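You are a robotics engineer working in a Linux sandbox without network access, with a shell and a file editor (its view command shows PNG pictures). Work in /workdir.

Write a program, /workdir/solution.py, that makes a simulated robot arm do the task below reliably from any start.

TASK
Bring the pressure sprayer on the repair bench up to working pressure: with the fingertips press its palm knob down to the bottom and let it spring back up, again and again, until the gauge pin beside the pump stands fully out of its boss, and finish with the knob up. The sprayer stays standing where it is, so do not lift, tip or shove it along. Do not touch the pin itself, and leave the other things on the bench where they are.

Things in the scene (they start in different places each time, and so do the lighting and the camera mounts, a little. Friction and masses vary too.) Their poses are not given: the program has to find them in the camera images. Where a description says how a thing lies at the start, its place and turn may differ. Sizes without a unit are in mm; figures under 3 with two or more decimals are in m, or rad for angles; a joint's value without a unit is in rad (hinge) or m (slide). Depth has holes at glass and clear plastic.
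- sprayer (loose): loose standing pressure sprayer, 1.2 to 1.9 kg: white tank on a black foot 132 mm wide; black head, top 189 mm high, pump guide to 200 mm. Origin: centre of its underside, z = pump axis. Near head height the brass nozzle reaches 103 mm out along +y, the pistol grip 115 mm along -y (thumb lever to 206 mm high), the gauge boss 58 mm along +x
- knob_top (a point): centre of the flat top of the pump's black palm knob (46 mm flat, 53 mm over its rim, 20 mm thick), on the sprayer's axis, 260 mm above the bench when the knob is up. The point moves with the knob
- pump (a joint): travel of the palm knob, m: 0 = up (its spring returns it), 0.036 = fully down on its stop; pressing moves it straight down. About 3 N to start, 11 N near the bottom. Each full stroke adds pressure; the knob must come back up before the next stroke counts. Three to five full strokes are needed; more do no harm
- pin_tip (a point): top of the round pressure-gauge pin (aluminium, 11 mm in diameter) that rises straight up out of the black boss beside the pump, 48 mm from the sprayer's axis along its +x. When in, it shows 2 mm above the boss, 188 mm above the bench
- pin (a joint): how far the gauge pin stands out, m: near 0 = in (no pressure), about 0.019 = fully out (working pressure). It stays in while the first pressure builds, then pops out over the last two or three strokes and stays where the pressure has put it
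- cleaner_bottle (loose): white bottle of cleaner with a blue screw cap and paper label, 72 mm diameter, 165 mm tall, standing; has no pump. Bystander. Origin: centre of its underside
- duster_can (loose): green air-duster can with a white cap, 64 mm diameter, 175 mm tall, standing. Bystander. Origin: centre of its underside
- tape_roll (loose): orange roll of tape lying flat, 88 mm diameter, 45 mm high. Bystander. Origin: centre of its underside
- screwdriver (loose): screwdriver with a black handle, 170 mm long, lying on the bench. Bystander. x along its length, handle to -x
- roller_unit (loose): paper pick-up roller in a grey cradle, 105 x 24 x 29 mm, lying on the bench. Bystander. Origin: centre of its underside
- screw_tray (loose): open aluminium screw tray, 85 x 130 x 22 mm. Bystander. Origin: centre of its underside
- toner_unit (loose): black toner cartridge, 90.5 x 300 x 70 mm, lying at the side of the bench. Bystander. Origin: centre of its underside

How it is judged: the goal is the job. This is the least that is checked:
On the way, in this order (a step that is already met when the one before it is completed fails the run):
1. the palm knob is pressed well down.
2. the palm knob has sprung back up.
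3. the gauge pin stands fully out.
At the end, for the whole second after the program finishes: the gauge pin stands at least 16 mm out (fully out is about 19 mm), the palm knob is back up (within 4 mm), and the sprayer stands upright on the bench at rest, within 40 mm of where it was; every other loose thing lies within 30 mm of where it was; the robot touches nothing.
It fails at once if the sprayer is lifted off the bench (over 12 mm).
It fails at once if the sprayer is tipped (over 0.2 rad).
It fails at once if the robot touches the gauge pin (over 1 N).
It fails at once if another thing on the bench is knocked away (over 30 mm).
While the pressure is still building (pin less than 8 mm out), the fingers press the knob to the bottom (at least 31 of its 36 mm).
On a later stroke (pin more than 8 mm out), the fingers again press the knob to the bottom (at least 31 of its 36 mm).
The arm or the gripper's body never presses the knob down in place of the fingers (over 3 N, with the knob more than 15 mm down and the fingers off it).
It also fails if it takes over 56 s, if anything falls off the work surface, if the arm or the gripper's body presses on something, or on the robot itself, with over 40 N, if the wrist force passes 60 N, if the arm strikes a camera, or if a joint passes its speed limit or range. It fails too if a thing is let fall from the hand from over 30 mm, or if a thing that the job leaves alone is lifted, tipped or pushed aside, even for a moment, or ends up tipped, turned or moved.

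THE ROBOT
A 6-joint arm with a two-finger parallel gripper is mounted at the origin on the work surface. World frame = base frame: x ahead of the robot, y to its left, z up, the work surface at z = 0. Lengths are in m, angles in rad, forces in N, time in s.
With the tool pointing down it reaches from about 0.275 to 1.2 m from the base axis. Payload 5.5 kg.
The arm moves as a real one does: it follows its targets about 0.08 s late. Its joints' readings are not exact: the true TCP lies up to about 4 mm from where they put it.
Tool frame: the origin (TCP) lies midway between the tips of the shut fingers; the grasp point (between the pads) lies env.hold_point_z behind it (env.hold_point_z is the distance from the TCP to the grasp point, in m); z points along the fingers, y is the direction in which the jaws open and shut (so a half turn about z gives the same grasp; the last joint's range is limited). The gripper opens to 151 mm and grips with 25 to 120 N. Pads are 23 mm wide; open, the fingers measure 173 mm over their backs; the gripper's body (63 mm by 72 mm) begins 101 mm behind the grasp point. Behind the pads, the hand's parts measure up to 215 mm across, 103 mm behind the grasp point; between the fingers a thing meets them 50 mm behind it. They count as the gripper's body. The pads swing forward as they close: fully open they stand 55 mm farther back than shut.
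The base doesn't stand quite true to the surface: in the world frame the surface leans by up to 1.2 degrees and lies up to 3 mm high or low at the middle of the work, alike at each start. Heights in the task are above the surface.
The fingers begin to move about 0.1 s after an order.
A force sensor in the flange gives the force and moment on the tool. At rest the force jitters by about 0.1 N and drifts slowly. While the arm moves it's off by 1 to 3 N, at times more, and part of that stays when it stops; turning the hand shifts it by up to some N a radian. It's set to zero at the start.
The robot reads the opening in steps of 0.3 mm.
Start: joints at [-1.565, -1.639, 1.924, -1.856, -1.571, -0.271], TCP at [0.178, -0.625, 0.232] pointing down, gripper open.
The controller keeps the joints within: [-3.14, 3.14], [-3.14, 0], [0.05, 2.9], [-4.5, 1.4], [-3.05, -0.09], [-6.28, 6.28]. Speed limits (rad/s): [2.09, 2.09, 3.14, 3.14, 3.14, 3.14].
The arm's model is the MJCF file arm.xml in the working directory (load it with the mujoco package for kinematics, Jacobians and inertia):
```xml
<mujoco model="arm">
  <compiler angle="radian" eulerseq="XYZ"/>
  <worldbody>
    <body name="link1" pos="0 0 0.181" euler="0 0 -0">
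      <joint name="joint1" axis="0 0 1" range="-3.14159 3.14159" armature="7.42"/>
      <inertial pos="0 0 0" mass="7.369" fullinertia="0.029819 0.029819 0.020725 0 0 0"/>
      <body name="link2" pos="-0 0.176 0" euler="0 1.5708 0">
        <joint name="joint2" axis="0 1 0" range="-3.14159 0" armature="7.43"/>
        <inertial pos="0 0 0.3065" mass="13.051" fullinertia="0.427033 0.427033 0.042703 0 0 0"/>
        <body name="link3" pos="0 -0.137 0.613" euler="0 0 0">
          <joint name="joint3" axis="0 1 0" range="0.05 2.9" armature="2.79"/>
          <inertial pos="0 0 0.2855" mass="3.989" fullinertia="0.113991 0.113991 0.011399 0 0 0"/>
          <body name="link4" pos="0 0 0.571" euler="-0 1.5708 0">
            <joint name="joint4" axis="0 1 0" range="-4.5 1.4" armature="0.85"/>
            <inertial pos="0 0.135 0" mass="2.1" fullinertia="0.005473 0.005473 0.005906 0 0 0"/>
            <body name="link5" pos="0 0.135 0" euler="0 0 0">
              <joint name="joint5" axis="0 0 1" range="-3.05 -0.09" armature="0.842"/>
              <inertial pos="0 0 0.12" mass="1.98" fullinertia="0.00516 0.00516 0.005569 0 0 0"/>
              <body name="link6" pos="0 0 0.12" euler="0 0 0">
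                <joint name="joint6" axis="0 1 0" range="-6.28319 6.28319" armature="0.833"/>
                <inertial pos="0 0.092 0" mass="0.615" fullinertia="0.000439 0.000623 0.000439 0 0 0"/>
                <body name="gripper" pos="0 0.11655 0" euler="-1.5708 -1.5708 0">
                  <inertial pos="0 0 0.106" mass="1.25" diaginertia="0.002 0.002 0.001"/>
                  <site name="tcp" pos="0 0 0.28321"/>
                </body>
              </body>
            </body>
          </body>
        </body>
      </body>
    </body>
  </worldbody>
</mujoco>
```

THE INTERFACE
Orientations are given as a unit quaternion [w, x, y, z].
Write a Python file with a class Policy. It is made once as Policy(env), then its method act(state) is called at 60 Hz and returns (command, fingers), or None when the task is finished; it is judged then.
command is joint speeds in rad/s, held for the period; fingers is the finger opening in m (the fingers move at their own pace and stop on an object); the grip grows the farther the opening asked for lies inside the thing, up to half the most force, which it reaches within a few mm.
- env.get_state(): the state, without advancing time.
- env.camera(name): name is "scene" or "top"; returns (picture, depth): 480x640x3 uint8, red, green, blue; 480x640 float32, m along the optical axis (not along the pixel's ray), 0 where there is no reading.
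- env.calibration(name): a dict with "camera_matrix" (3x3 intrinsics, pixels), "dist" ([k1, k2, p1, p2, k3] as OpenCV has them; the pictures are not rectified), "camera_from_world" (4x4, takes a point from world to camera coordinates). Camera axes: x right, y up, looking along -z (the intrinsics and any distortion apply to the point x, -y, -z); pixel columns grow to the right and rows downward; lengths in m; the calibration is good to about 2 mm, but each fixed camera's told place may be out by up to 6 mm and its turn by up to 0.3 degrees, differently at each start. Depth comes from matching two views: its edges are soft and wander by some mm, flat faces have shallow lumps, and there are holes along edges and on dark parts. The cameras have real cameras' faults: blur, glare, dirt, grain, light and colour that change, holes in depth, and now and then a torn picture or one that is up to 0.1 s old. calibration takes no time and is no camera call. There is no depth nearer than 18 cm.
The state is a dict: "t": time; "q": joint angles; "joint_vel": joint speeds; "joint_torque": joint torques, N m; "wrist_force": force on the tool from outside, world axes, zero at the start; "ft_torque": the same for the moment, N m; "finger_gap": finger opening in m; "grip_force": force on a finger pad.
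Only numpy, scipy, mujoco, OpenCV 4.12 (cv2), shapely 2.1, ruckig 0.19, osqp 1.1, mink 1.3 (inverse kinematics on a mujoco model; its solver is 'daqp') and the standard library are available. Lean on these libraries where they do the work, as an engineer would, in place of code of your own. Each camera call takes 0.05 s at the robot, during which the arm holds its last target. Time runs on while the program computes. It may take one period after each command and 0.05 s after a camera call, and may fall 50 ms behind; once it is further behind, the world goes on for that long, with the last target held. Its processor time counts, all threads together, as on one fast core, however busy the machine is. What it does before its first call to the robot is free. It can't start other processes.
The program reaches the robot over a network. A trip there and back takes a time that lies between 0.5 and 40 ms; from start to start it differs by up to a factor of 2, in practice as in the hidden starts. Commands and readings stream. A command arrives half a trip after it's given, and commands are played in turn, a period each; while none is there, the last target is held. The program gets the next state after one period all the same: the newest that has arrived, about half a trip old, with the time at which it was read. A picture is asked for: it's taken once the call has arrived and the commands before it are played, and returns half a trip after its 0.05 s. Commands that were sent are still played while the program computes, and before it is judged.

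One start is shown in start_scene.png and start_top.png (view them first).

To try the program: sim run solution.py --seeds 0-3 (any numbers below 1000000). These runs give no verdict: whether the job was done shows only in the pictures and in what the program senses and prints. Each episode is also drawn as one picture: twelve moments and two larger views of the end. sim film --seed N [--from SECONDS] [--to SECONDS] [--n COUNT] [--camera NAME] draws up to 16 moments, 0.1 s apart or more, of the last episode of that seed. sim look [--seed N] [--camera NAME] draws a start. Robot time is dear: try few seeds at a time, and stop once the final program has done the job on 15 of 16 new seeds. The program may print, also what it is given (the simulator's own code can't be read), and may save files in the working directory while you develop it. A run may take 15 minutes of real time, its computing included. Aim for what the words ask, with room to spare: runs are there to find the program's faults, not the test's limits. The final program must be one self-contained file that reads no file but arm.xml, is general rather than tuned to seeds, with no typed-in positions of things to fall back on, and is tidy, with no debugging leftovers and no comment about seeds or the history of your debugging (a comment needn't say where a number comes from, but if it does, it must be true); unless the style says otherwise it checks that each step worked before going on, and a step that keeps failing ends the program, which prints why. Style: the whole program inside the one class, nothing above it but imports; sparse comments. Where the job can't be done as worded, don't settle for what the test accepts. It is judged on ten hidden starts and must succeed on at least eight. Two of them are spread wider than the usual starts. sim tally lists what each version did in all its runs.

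View /workdir/start_scene.png

View /workdir/start_top.png

```bash
cd /workdir; ls -la; cat arm.xml | head -5; sim --help; sim run --help; sim look --help; sim film --help; nproc
```

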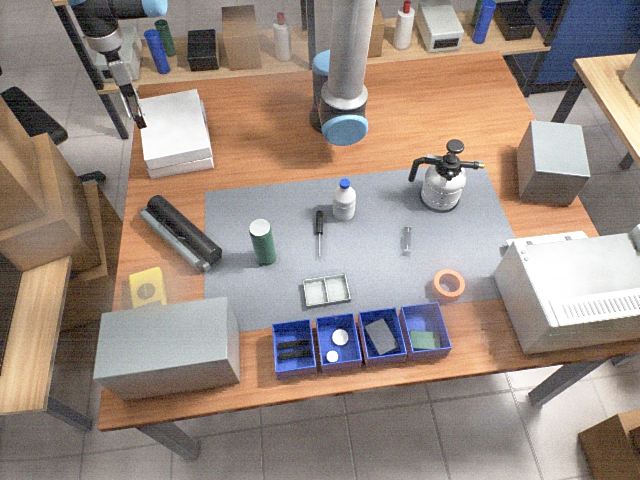

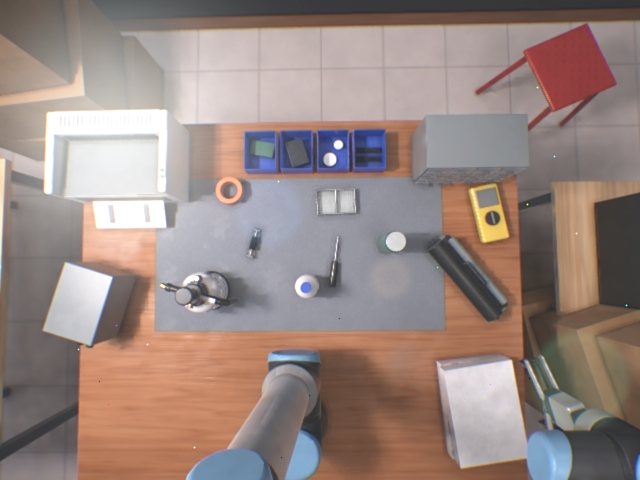

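```text
total 896
drwxr-xr-x  3 agent agent   4096 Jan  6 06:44 .
drwxr-xr-x 23 root  root    4096 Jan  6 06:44 ..
-rw-r--r--  1 agent agent   1917 Jan  1  1970 arm.xml
drwxr-xr-x  2 agent agent   4096 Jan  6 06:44 pics
-rw-r--r--  1 agent agent 577851 Jan  1  1970 start_scene.png
-rw-r--r--  1 agent agent 318586 Jan  1  1970 start_top.png
<mujoco model="arm">
  <compiler angle="radian" eulerseq="XYZ"/>
  <worldbody>
    <body name="link1" pos="0 0 0.181" euler="0 0 -0">
      <joint name="joint1" axis="0 0 1" range="-3.14159 3.14159" armature="7.42"/>
usage: sim [-h] {run,look,film,tally} ...

positional arguments:
  {run,look,film,tally}

options:
  -h, --help            show this help message and exit
usage: sim run [-h] [--seeds SEEDS] [--film] program

positional arguments:
  program

options:
  -h, --help     show this help message and exit
  --seeds SEEDS
  --film
usage: sim look [-h] [--seed SEED] [--camera CAMERA]

options:
  -h, --help       show this help message and exit
  --seed SEED
  --camera CAMERA
usage: sim film [-h] [--seed SEED] [--from START] [--to STOP] [--n N]
                [--camera CAMERA]

options:
  -h, --help       show this help message and exit
  --seed SEED
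  --from START
  --to STOP
  --n N
  --camera CAMERA
4
```

```bash
cd /workdir; mkdir -p data; cat > cap.py <<'E'
import numpy as np, pickle, time, glob
class Policy:
    def __init__(s, env):
        s.env=env
    def act(s, st):
        e=s.env
        d={'st':st,'hz':e.hold_point_z}
        for n in('scene','top'):
            d[n]=[e.camera(n) for _ in range(4)]
            d[n+'_cal']=e.calibration(n)
        k=len(glob.glob('/workdir/data/cap*.pkl'))
        f='/workdir/data/cap%02d_%d.pkl'%(k,int(time.time()*1000)%100000)
        pickle.dump(d,open(f,'wb'))
        print(f,e.get_state(),e.hold_point_z,d['top_cal'],d['scene_cal'])
        return None
E
time sim run cap.py --seeds 0-5; ls data pics
```

```text
seed 0: ran (1.71 s)
  peaks (forces smoothed over 0.04 s; joint_speed as a share of its limit): {'wrist_N': 0.03, 'joint_speed': 0.0}
  printed:
    /workdir/data/cap01_15512.pkl {'t': 0.4083, 'q': array([-1.56497564, -1.6387214 ,  1.92418931, -1.85630459, -1.5708097 ,
           -0.27099078]), 'joint_vel': array([-0.00042959,  0.00073052, -0.00040169,  0.00063194,  0.00018914,
           -0.00067613]), 'joint_torque': array([ 8.22449809e-01, -4.06611718e+01, -4.71865258e+01, -4.49265678e+00,
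            8.31598353e-02, -2.02932105e-02]), 'wrist_force': array([-0.28058797, -0.23025848,  0.07445357]), 'ft_torque': array([ 0.0004252 , -0.00267881, -0.0085834 ]), 'grip_force': 0.0, 'finger_gap': 0.15092} 0.018 {'camera_matrix': array([[390.11,   0.  , 318.37],
           [  0.  , 389.63, 241.48],
           [  0.  ,   0.  ,   1.  ]]), 'dist': array([-5.351e-02,  6.217e-02,  3.000e-05,  8.800e-04, -2.040e-02]), 'camera_from_world': array([[-0.00730928, -0.99997012,  0.00251586, -0.08999353],
           [ 0.998735  , -0.00717504,  0.04976867, -0.58761709],
           [-0.04974913,  0.00287646,  0.9987576 , -1.27762189],
           [ 0.        ,  0.        ,  0.        ,  1.        ]])} {'camera_matrix': array([[477. ,   0. , 327. ],
           [  0. , 477. , 213.9],
           [  0. ,   0. ,   1. ]]), 'dist': array([ 0.16, -0.22,  0.  ,  0.  ,  0.  ]), 'camera_from_world': array([[ 1.72206647e-01,  9.85060063e-01,  1.24257448e-03,
            -2.17238394e-02],
           [-8.08838162e-01,  1.40679597e-01,  5.70955409e-01,
             3.74642684e-01],
           [ 5.62250566e-01, -9.93273580e-02,  8.20980132e-01,
            -1.87411252e+00],
           [ 0.00000000e+00,  0.00000000e+00,  0.00000000e+00,
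             1.00000000e+00]])}
seed 1: ran (1.71 s)
  peaks (forces smoothed over 0.04 s; joint_speed as a share of its limit): {'wrist_N': 0.03, 'joint_speed': 0.0}
  printed:
    /workdir/data/cap03_18669.pkl {'t': 0.4083, 'q': array([-1.56502114, -1.63870043,  1.92417293, -1.85630149, -1.57078846,
           -0.27098702]), 'joint_vel': array([-0.00062342,  0.00065986, -0.00081934, -0.00010521, -0.00055746,
            0.00084569]), 'joint_torque': array([ 8.46481948e-01, -4.06339623e+01, -4.72492482e+01, -4.54559137e+00,
            9.05378459e-02, -1.35851727e-02]), 'wrist_force': array([-0.03537319,  0.03714069,  0.07194635]), 'ft_torque': array([ 0.00080862,  0.00467557, -0.00173552]), 'grip_force': 0.0, 'finger_gap': 0.15092} 0.018 {'camera_matrix': array([[390.11,   0.  , 318.37],
           [  0.  , 389.63, 241.48],
           [  0.  ,   0.  ,   1.  ]]), 'dist': array([-5.351e-02,  6.217e-02,  3.000e-05,  8.800e-04, -2.040e-02]), 'camera_from_world': array([[-2.01810812e-02, -9.99794919e-01, -1.68646615e-03,
            -6.74973577e-02],
           [ 9.98015336e-01, -2.02457412e-02,  5.96280013e-02,
            -5.85295873e-01],
           [-5.96499164e-02, -4.79761545e-04,  9.98219243e-01,
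            -1.29441650e+00],
           [ 0.00000000e+00,  0.00000000e+00,  0.00000000e+00,
             1.00000000e+00]])} {'camera_matrix': array([[477. ,   0. , 327. ],
           [  0. , 477. , 213.9],
           [  0. ,   0. ,   1. ]]), 'dist': array([ 0.16, -0.22,  0.  ,  0.  ,  0.  ]), 'camera_from_world': array([[ 0.20620296,  0.97850584,  0.00258083, -0.05053442],
           [-0.79496323,  0.16598556,  0.58350857,  0.37224129],
           [ 0.57053817, -0.12237286,  0.81210288, -1.85123245],
           [ 0.        ,  0.        ,  0.        ,  1.        ]])}
seed 2: ran (1.71 s)
  peaks (forces smoothed over 0.04 s; joint_speed as a share of its limit): {'wrist_N': 0.03, 'joint_speed': 0.0}
  printed:
    /workdir/data/cap02_15916.pkl {'t': 0.4083, 'q': array([-1.56498725, -1.63866704,  1.92418858, -1.85632313, -1.57080111,
           -0.27100416]), 'joint_vel': array([-0.00100153,  0.00076617, -0.00030614,  0.00027165, -0.0012961 ,
           -0.00030537]), 'joint_torque': array([ 7.98218587e-01, -4.06503870e+01, -4.71610806e+01, -4.53825846e+00,
            9.10752122e-02, -2.46633290e-03]), 'wrist_force': array([-0.06733307,  0.03116191, -0.01158539]), 'ft_torque': array([-0.0046155 ,  0.00503949,  0.00231496]), 'grip_force': 0.0, 'finger_gap': 0.15092} 0.018 {'camera_matrix': array([[390.11,   0.  , 318.37],
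           [  0.  , 389.63, 241.48],
           [  0.  ,   0.  ,   1.  ]]), 'dist': array([-5.351e-02,  6.217e-02,  3.000e-05,  8.800e-04, -2.040e-02]), 'camera_from_world': array([[ 0.01509207, -0.99955588,  0.02569579, -0.10499998],
           [ 0.99836303,  0.01648201,  0.05476863, -0.5881562 ],
           [-0.05516782,  0.02482715,  0.99816838, -1.29945022],
           [ 0.        ,  0.        ,  0.        ,  1.        ]])} {'camera_matrix': array([[477. ,   0. , 327. ],
           [  0. , 477. , 213.9],
           [  0. ,   0. ,   1. ]]), 'dist': array([ 0.16, -0.22,  0.  ,  0.  ,  0.  ]), 'camera_from_world': array([[ 0.1704621 ,  0.98525639, -0.01457835, -0.00786857],
           [-0.80618428,  0.14795673,  0.57286623,  0.39287961],
           [ 0.56657708, -0.08589914,  0.81951922, -1.87342857],
           [ 0.        ,  0.        ,  0.        ,  1.        ]])}
seed 3: ran (1.71 s)
  peaks (forces smoothed over 0.04 s; joint_speed as a share of its limit): {'wrist_N': 0.03, 'joint_speed': 0.0}
  printed:
    /workdir/data/cap00_15347.pkl {'t': 0.4083, 'q': array([-1.56498454, -1.63870227,  1.92420377, -1.8563028 , -1.57080676,
           -0.27098657]), 'joint_vel': array([-0.00094416, -0.00056839, -0.00029473, -0.00011715, -0.00063966,
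            0.00068514]), 'joint_torque': array([ 7.76620771e-01, -4.06590440e+01, -4.71951659e+01, -4.55552722e+00,
            2.51375341e-02, -4.48053481e-02]), 'wrist_force': array([-0.04860308,  0.01332449,  0.05939911]), 'ft_torque': array([-0.00238646, -0.00153007, -0.00157074]), 'grip_force': 0.0, 'finger_gap': 0.15092} 0.018 {'camera_matrix': array([[390.11,   0.  , 318.37],
           [  0.  , 389.63, 241.48],
           [  0.  ,   0.  ,   1.  ]]), 'dist': array([-5.351e-02,  6.217e-02,  3.000e-05,  8.800e-04, -2.040e-02]), 'camera_from_world': array([[ 0.02323793, -0.99968687, -0.0092827 , -0.0797195 ],
           [ 0.99942119,  0.022999  ,  0.0250664 , -0.56139766],
           [-0.02484505, -0.00985982,  0.99964269, -1.3197821 ],
           [ 0.        ,  0.        ,  0.        ,  1.        ]])} {'camera_matrix': array([[477. ,   0. , 327. ],
           [  0. , 477. , 213.9],
           [  0. ,   0. ,   1. ]]), 'dist': array([ 0.16, -0.22,  0.  ,  0.  ,  0.  ]), 'camera_from_world': array([[ 0.17623558,  0.98431259, -0.00835114, -0.00884964],
           [-0.8060578 ,  0.14917922,  0.57272714,  0.39410268],
           [ 0.56498836, -0.0942034 ,  0.81970353, -1.87532337],
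           [ 0.        ,  0.        ,  0.        ,  1.        ]])}
seed 4: ran (1.71 s)
  peaks (forces smoothed over 0.04 s; joint_speed as a share of its limit): {'wrist_N': 0.03, 'joint_speed': 0.0}
  printed:
    /workdir/data/cap05_37561.pkl {'t': 0.4083, 'q': array([-1.56500502, -1.63868514,  1.92417917, -1.85629705, -1.57079831,
           -0.27100134]), 'joint_vel': array([-0.001556  , -0.00017944, -0.0002796 ,  0.00028959, -0.00056111,
            0.00024502]), 'joint_torque': array([ 7.96518603e-01, -4.06119413e+01, -4.71695894e+01, -4.55995749e+00,
            7.17962255e-02, -6.91927288e-03]), 'wrist_force': array([0.1445399 , 0.1363096 , 0.13161789]), 'ft_torque': array([ 0.00145428, -0.00087596,  0.00172831]), 'grip_force': 0.0, 'finger_gap': 0.15092} 0.018 {'camera_matrix': array([[390.11,   0.  , 318.37],
           [  0.  , 389.63, 241.48],
           [  0.  ,   0.  ,   1.  ]]), 'dist': array([-5.351e-02,  6.217e-02,  3.000e-05,  8.800e-04, -2.040e-02]), 'camera_from_world': array([[ 0.01175759, -0.99981756, -0.0150532 , -0.07897194],
           [ 0.99792783,  0.01078031,  0.06343362, -0.5890124 ],
           [-0.06325976, -0.01576783,  0.99787253, -1.29685324],
           [ 0.        ,  0.        ,  0.        ,  1.        ]])} {'camera_matrix': array([[477. ,   0. , 327. ],
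           [  0. , 477. , 213.9],
           [  0. ,   0. ,   1. ]]), 'dist': array([ 0.16, -0.22,  0.  ,  0.  ,  0.  ]), 'camera_from_world': array([[ 0.17883174,  0.98383547, -0.00932627, -0.03550334],
           [-0.79360001,  0.14984272,  0.58970008,  0.34931493],
           [ 0.58156533, -0.09805576,  0.80756847, -1.87900533],
           [ 0.        ,  0.        ,  0.        ,  1.        ]])}
seed 5: ran (1.71 s)
  peaks (forces smoothed over 0.04 s; joint_speed as a share of its limit): {'wrist_N': 0.03, 'joint_speed': 0.0}
  printed:
    /workdir/data/cap04_33891.pkl {'t': 0.4083, 'q': array([-1.56500791, -1.63868065,  1.92421579, -1.8563225 , -1.57079649,
           -0.27100394]), 'joint_vel': array([-0.00111062,  0.0003008 , -0.0005086 ,  0.00106724, -0.00087262,
            0.00112894]), 'joint_torque': array([ 8.00759146e-01, -4.06595468e+01, -4.72095253e+01, -4.49281563e+00,
            8.38521922e-02, -1.29811106e-03]), 'wrist_force': array([ 0.24851188,  0.0702758 , -0.10331289]), 'ft_torque': array([-0.00548413,  0.00791493, -0.00731626]), 'grip_force': 0.0, 'finger_gap': 0.15092} 0.018 {'camera_matrix': array([[390.11,   0.  , 318.37],
           [  0.  , 389.63, 241.48],
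           [  0.  ,   0.  ,   1.  ]]), 'dist': array([-5.351e-02,  6.217e-02,  3.000e-05,  8.800e-04, -2.040e-02]), 'camera_from_world': array([[-0.01585935, -0.99970934,  0.01815785, -0.08384844],
           [ 0.99887344, -0.01502855,  0.04501111, -0.57509581],
           [-0.04472514,  0.01885125,  0.99882145, -1.29187983],
           [ 0.        ,  0.        ,  0.        ,  1.        ]])} {'camera_matrix': array([[477. ,   0. , 327. ],
           [  0. , 477. , 213.9],
           [  0. ,   0. ,   1. ]]), 'dist': array([ 0.16, -0.22,  0.  ,  0.  ,  0.  ]), 'camera_from_world': array([[ 0.16754783,  0.98583577,  0.00745315, -0.01231757],
           [-0.80951941,  0.13325925,  0.57176945,  0.38755157],
           [ 0.56267757, -0.10183221,  0.82038049, -1.86741027],
           [ 0.        ,  0.        ,  0.        ,  1.        ]])}
6 run
data:
cap00_15347.pkl
cap01_15512.pkl
cap02_15916.pkl
cap03_18669.pkl
cap04_33891.pkl
cap05_37561.pkl

pics:

real	0m46.231s
user	0m0.069s
sys	0m0.008s
```

```bash
cd /workdir/data; mv cap01* s0.pkl; mv cap03* s1.pkl; mv cap02* s2.pkl; mv cap00* s3.pkl; mv cap05* s4.pkl; mv cap04* s5.pkl; cd ..
cat > lib.py <<'E'
import numpy as np, cv2, pickle
def cloud(depth,cal):
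    v,u=np.mgrid[:480,:640]
    n=cv2.undistortPoints(np.stack([u,v],-1).reshape(-1,1,2).astype(np.float32),cal['camera_matrix'],cal['dist']).reshape(480,640,2)
    p=np.stack([n[...,0]*depth,-n[...,1]*depth,-depth],-1)
    T=np.linalg.inv(cal['camera_from_world'])
    return p@T[:3,:3].T+T[:3,3]
def proj(P,cal):
    T=cal['camera_from_world']; p=(np.atleast_2d(P)@T[:3,:3].T+T[:3,3])*[1,-1,-1]
    return cv2.projectPoints(p,np.zeros(3),np.zeros(3),cal['camera_matrix'],cal['dist'])[0][:,0]
E
cat > v.py <<'E'
from lib import *
for n in('top','scene'):
    ims=[];hs=[]
    for s in range(6):
        d=pickle.load(open(f'data/s{s}.pkl','rb'))
        im,dp=d[n][0]; P=cloud(dp,d[n+'_cal'])
        h=cv2.applyColorMap(np.clip((P[...,2]+.02)/.32*255,0,255).astype(np.uint8),cv2.COLORMAP_TURBO);h[dp==0]=0
        ims.append(im[...,::-1]);hs.append(h)
    cv2.imwrite(f'pics/{n}.png',np.vstack([np.hstack(ims[:3]),np.hstack(ims[3:])]))
    cv2.imwrite(f'pics/{n}_h.png',np.vstack([np.hstack(hs[:3]),np.hstack(hs[3:])]))
    print(np.linalg.inv(d[n+'_cal']['camera_from_world'])[:3,3])
E
python3 v.py; python3 -c "import matplotlib"
```

View /workdir/pics/top.png

View /workdir/pics/top_h.png

View /workdir/pics/scene.png

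View /workdir/pics/scene_h.png

```text
[ 0.51533863 -0.06811338  1.31776549]
[ 1.36654418 -0.22966424  1.31048862]
Traceback (most recent call last):
  File "<string>", line 1, in <module>
    import matplotlib
ModuleNotFoundError: No module named 'matplotlib'
```

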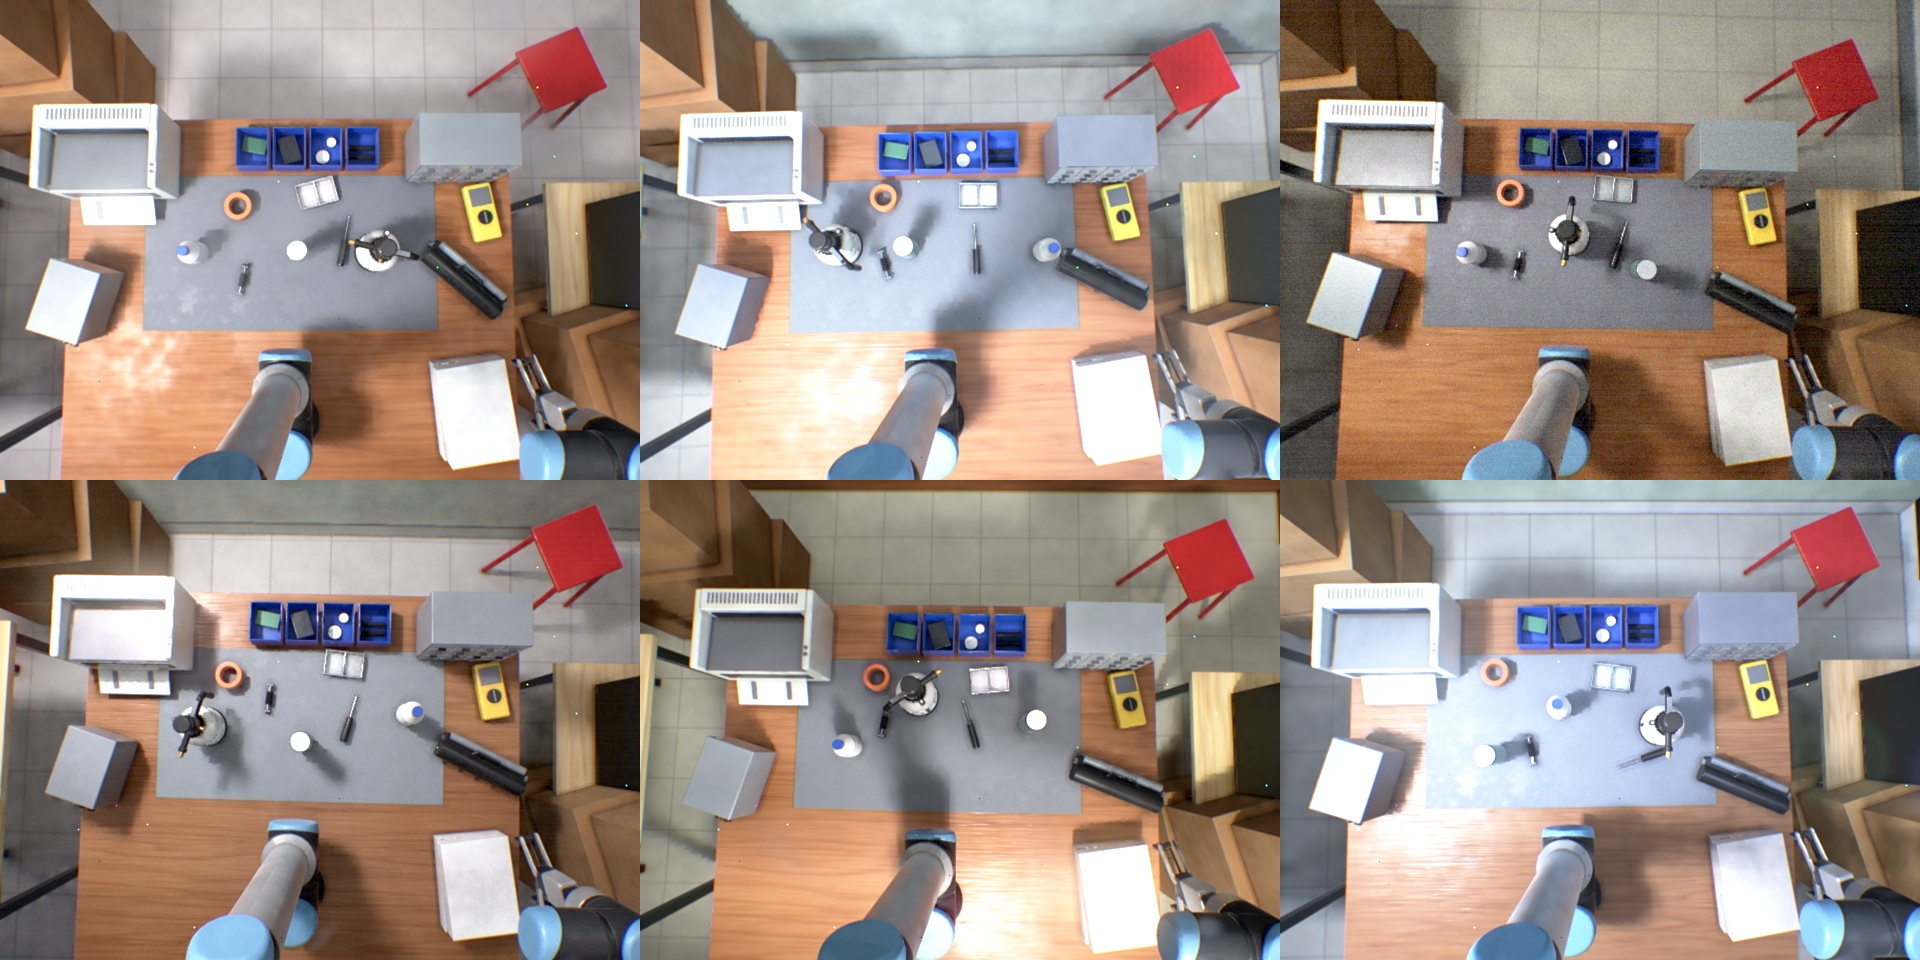

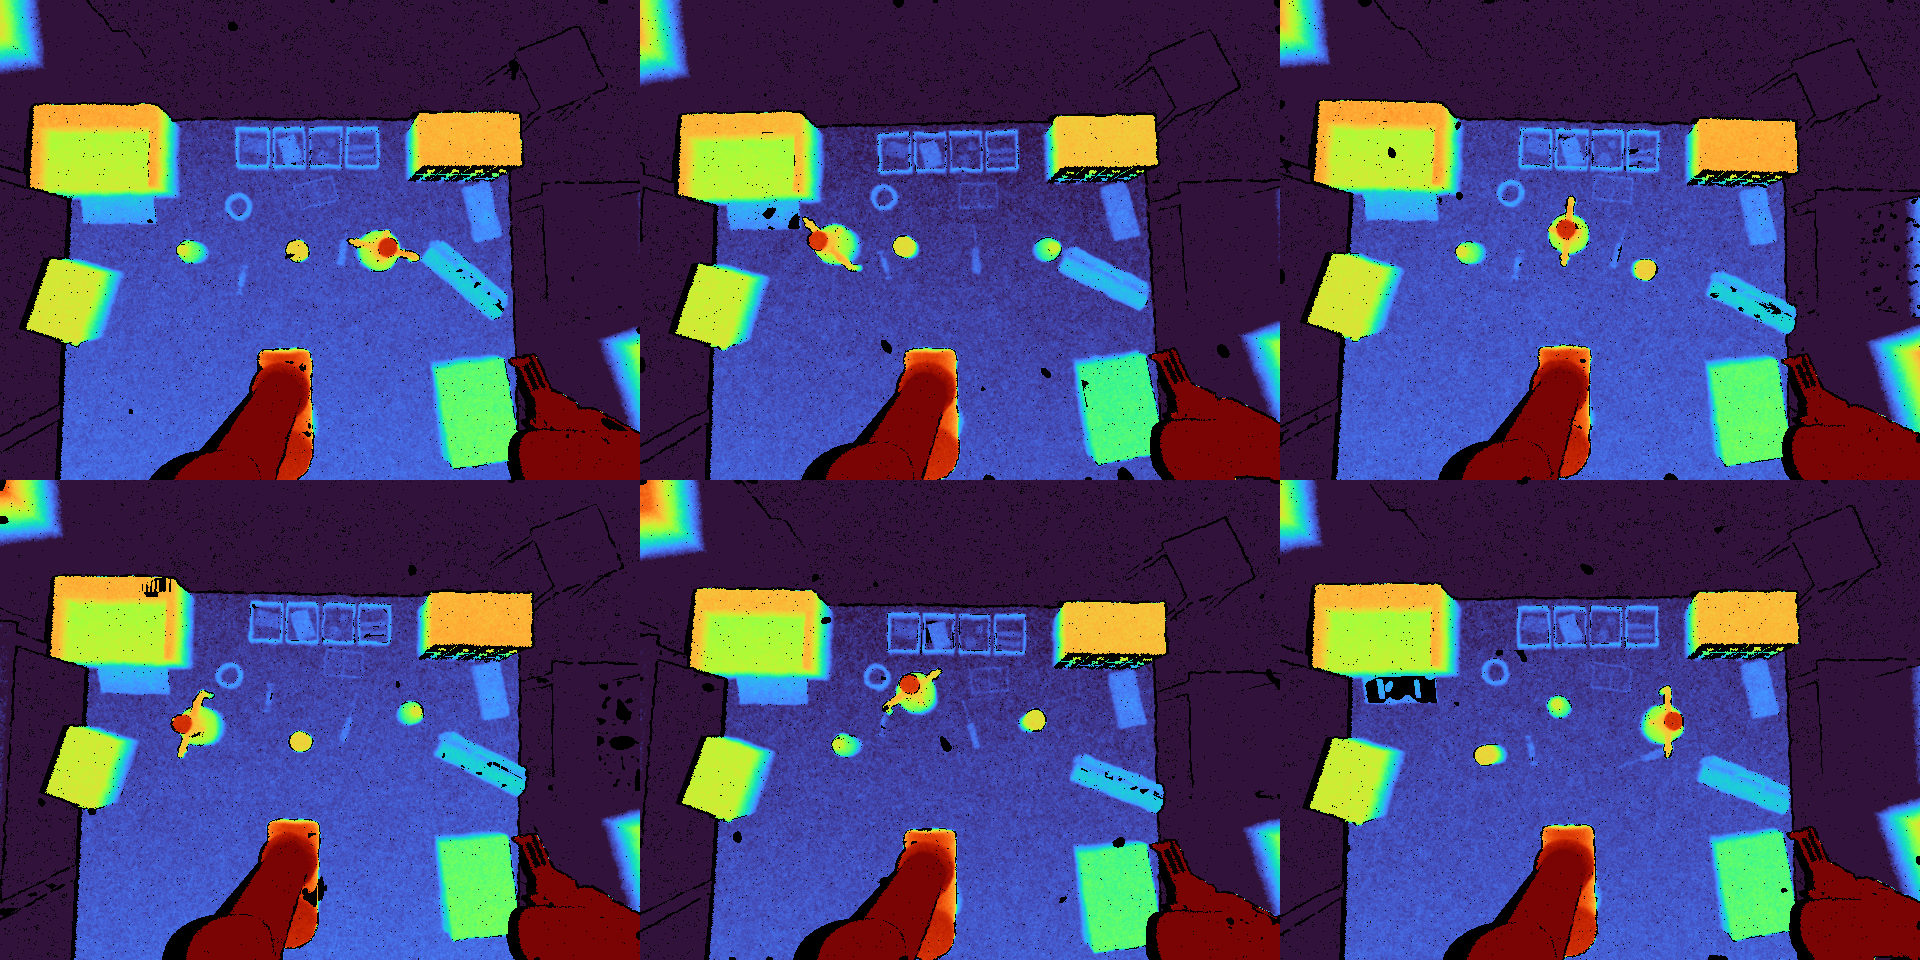

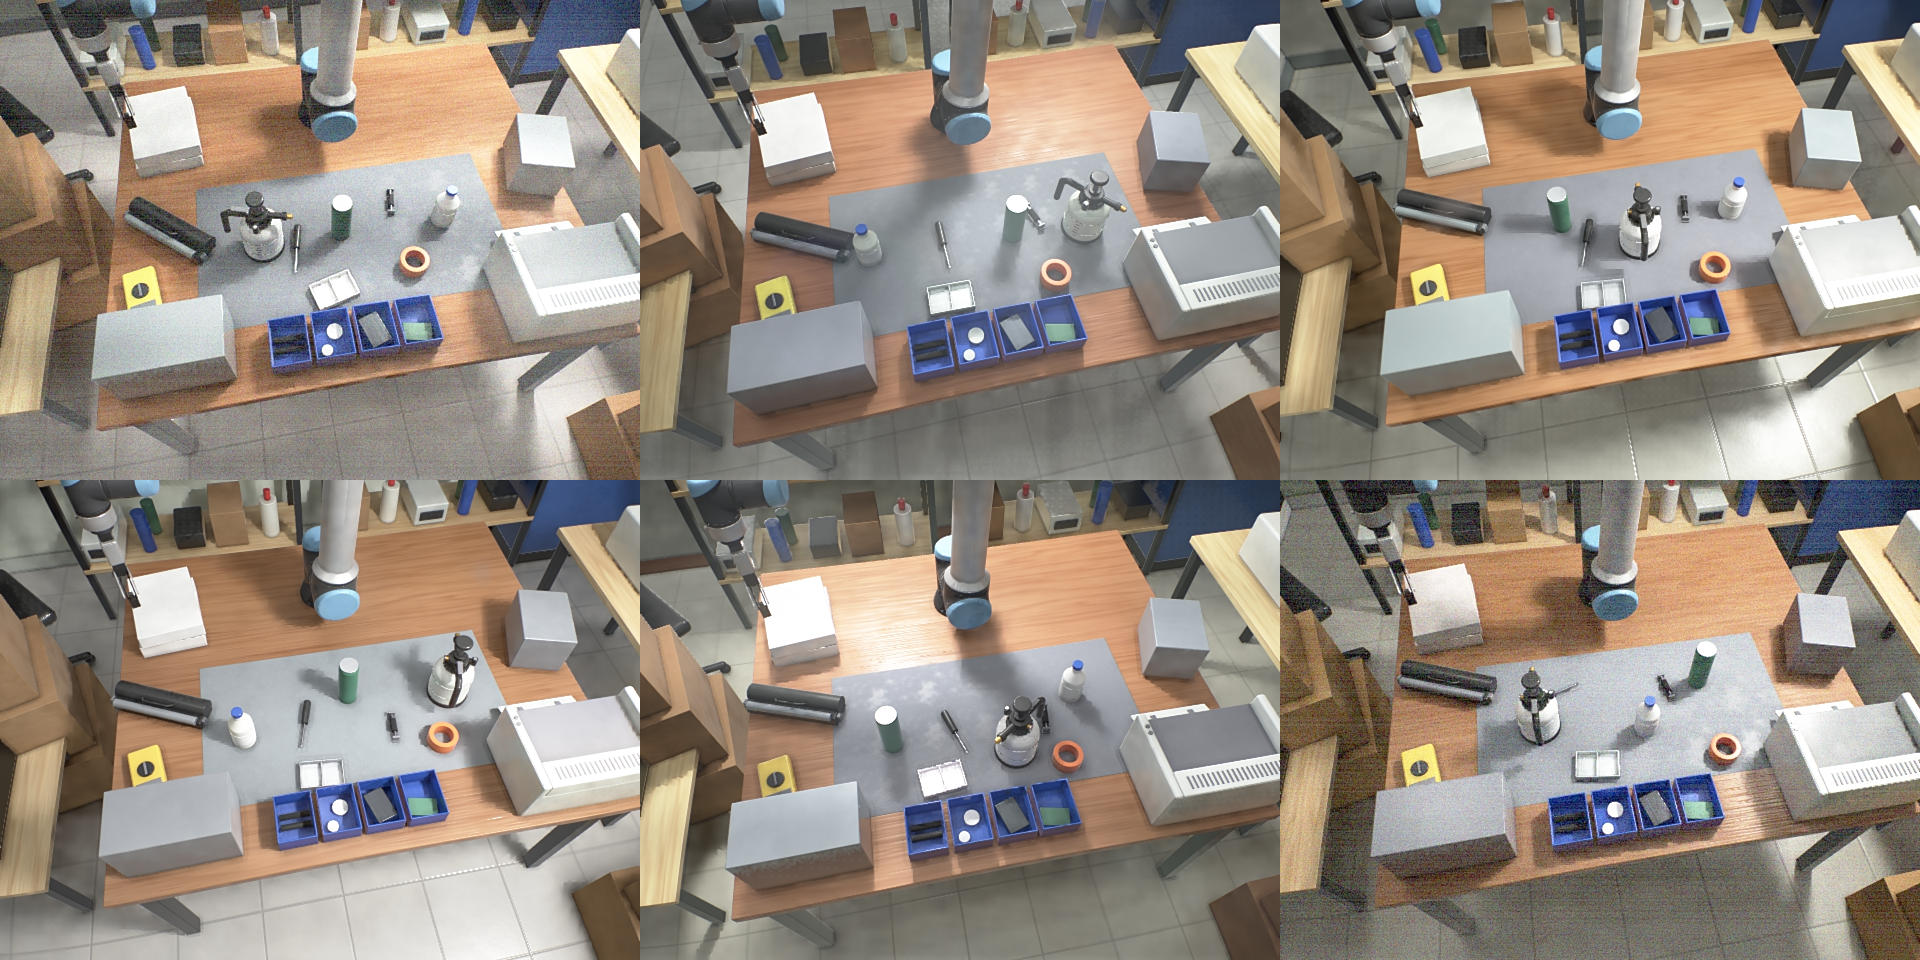

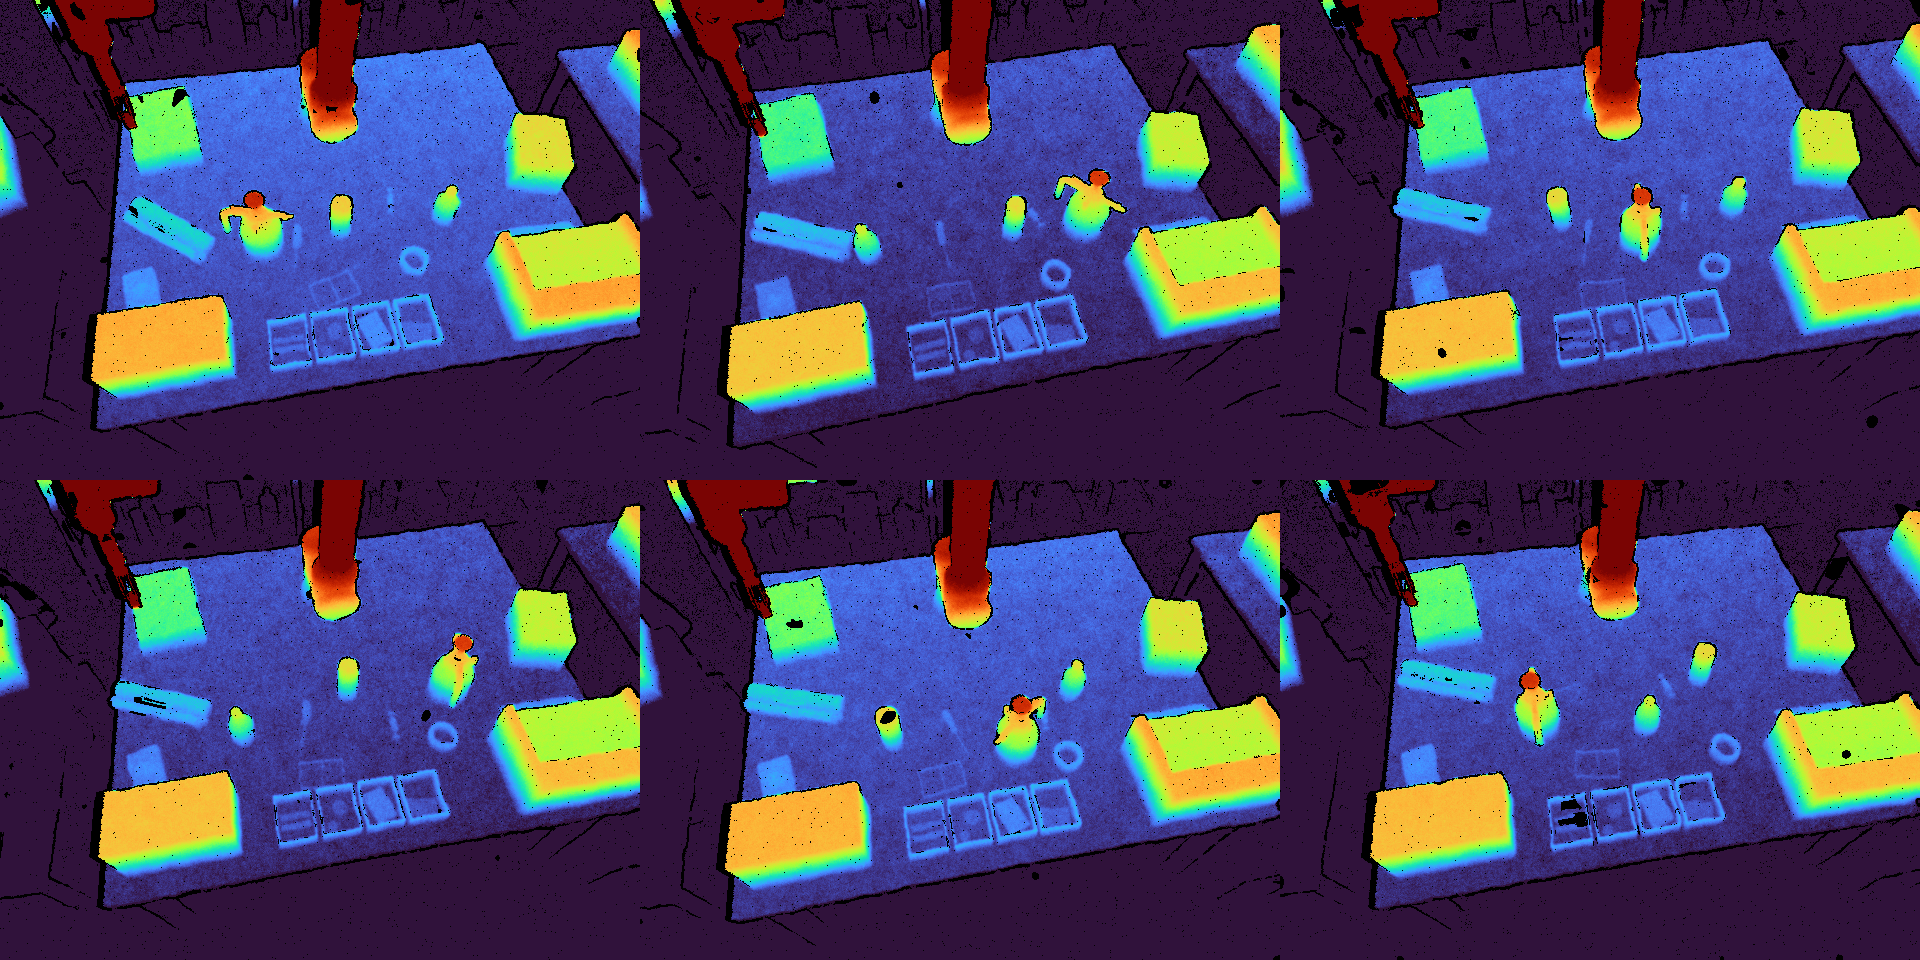

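```bash
cd /workdir; cat > v2.py <<'E'
from lib import *
rows=[]
for s in range(6):
    d=pickle.load(open(f'data/s{s}.pkl','rb'));row=[]
    for n in('top','scene'):
        cal=d[n+'_cal']
        D=np.array([x[1] for x in d[n]]);D[D==0]=np.nan
        print('  frame noise',np.nanmedian(np.nanstd(D,0)[200:300,200:400]))
        dp=np.nan_to_num(np.nanmedian(D,0));P=cloud(dp,cal)
        x,y,z=P.transpose(2,0,1)
        m=(dp>0)&(x>.25)&(x<.8)&(abs(y)<.5)
        t=m&(abs(z)<.02);A=np.c_[x[t],y[t],np.ones(t.sum())];c=np.linalg.lstsq(A,z[t],rcond=None)[0]
        h=z-c[0]*x-c[1]*y-c[2]
        k=m&(h>.238)&(h<.28);K=np.median(P[k],0)
        print(s,n,c.round(4),k.sum(),K.round(4),P[k].mean(0).round(4),np.median(h[k]).round(4))
        u,v=proj(K-[0,0,.06],cal)[0].astype(int)
        im=np.mean([x[0] for x in d[n]],0).astype(np.uint8)[...,::-1]
        hh=cv2.applyColorMap(np.clip((h-.1)/.18*255,0,255).astype(np.uint8),cv2.COLORMAP_TURBO);hh[dp==0]=0
        for a in (im,hh): row.append(cv2.resize(a[v-40:v+40,u-40:u+40],None,fx=4,fy=4,interpolation=cv2.INTER_NEAREST))
    rows.append(np.hstack(row))
cv2.imwrite('pics/z.png',np.vstack(rows))
E
python3 v2.py 2>/dev/null
```

View /workdir/pics/z.png

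```text
  frame noise 0.0030679079
0 top [-0.0176  0.001   0.0156] 551 [ 0.2715 -0.0285  0.262 ] [ 0.4017 -0.1304  0.2619] 0.2558
  frame noise 0.0032685325
0 scene [-0.0198  0.0031  0.0217] 316 [ 0.5447 -0.2721  0.2653] [ 0.4652 -0.1962  0.264 ] 0.2552
  frame noise 0.0032008924
1 top [-0.0177  0.0052  0.0076] 421 [0.5703 0.2986 0.2542] [0.463  0.2013 0.2527] 0.2549
  frame noise 0.0032606474
1 scene [-0.0136  0.0033  0.0047] 371 [0.575  0.2858 0.2517] [0.4517 0.1769 0.2509] 0.2533
  frame noise 0.0031802119
2 top [-0.0138  0.0006  0.0144] 594 [0.2717 0.0023 0.2616] [0.413  0.0029 0.2619] 0.254
  frame noise 0.003313684
2 scene [-0.0169  0.006   0.0119] 356 [0.5949 0.0041 0.2548] [0.4746 0.0047 0.2539] 0.2508
  frame noise 0.0031788617
3 top [-0.0171 -0.0031  0.0139] 471 [0.5247 0.2922 0.2594] [0.4157 0.1712 0.2583] 0.2546
  frame noise 0.0033085835
3 scene [-0.0139 -0.0017  0.0061] 332 [0.5279 0.2969 0.2513] [0.4248 0.1818 0.2504] 0.2518
  frame noise 0.0032402915
4 top [-0.0173 -0.0002  0.0086] 424 [0.6668 0.0489 0.253 ] [0.518  0.0393 0.2513] 0.2542
  frame noise 0.0033046005
4 scene [-0.0169  0.0005  0.0161] 368 [0.6721 0.0512 0.2604] [0.5396 0.0403 0.2589] 0.2549
  frame noise 0.0031451224
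5 top [-0.0166  0.0002  0.0108] 450 [ 0.545  -0.2758  0.2563] [ 0.4282 -0.1613  0.2552] 0.2518
  frame noise 0.003239301
5 scene [-0.0176 -0.0016  0.0108] 361 [ 0.5545 -0.2897  0.2573] [ 0.4587 -0.1963  0.2557] 0.2555
```

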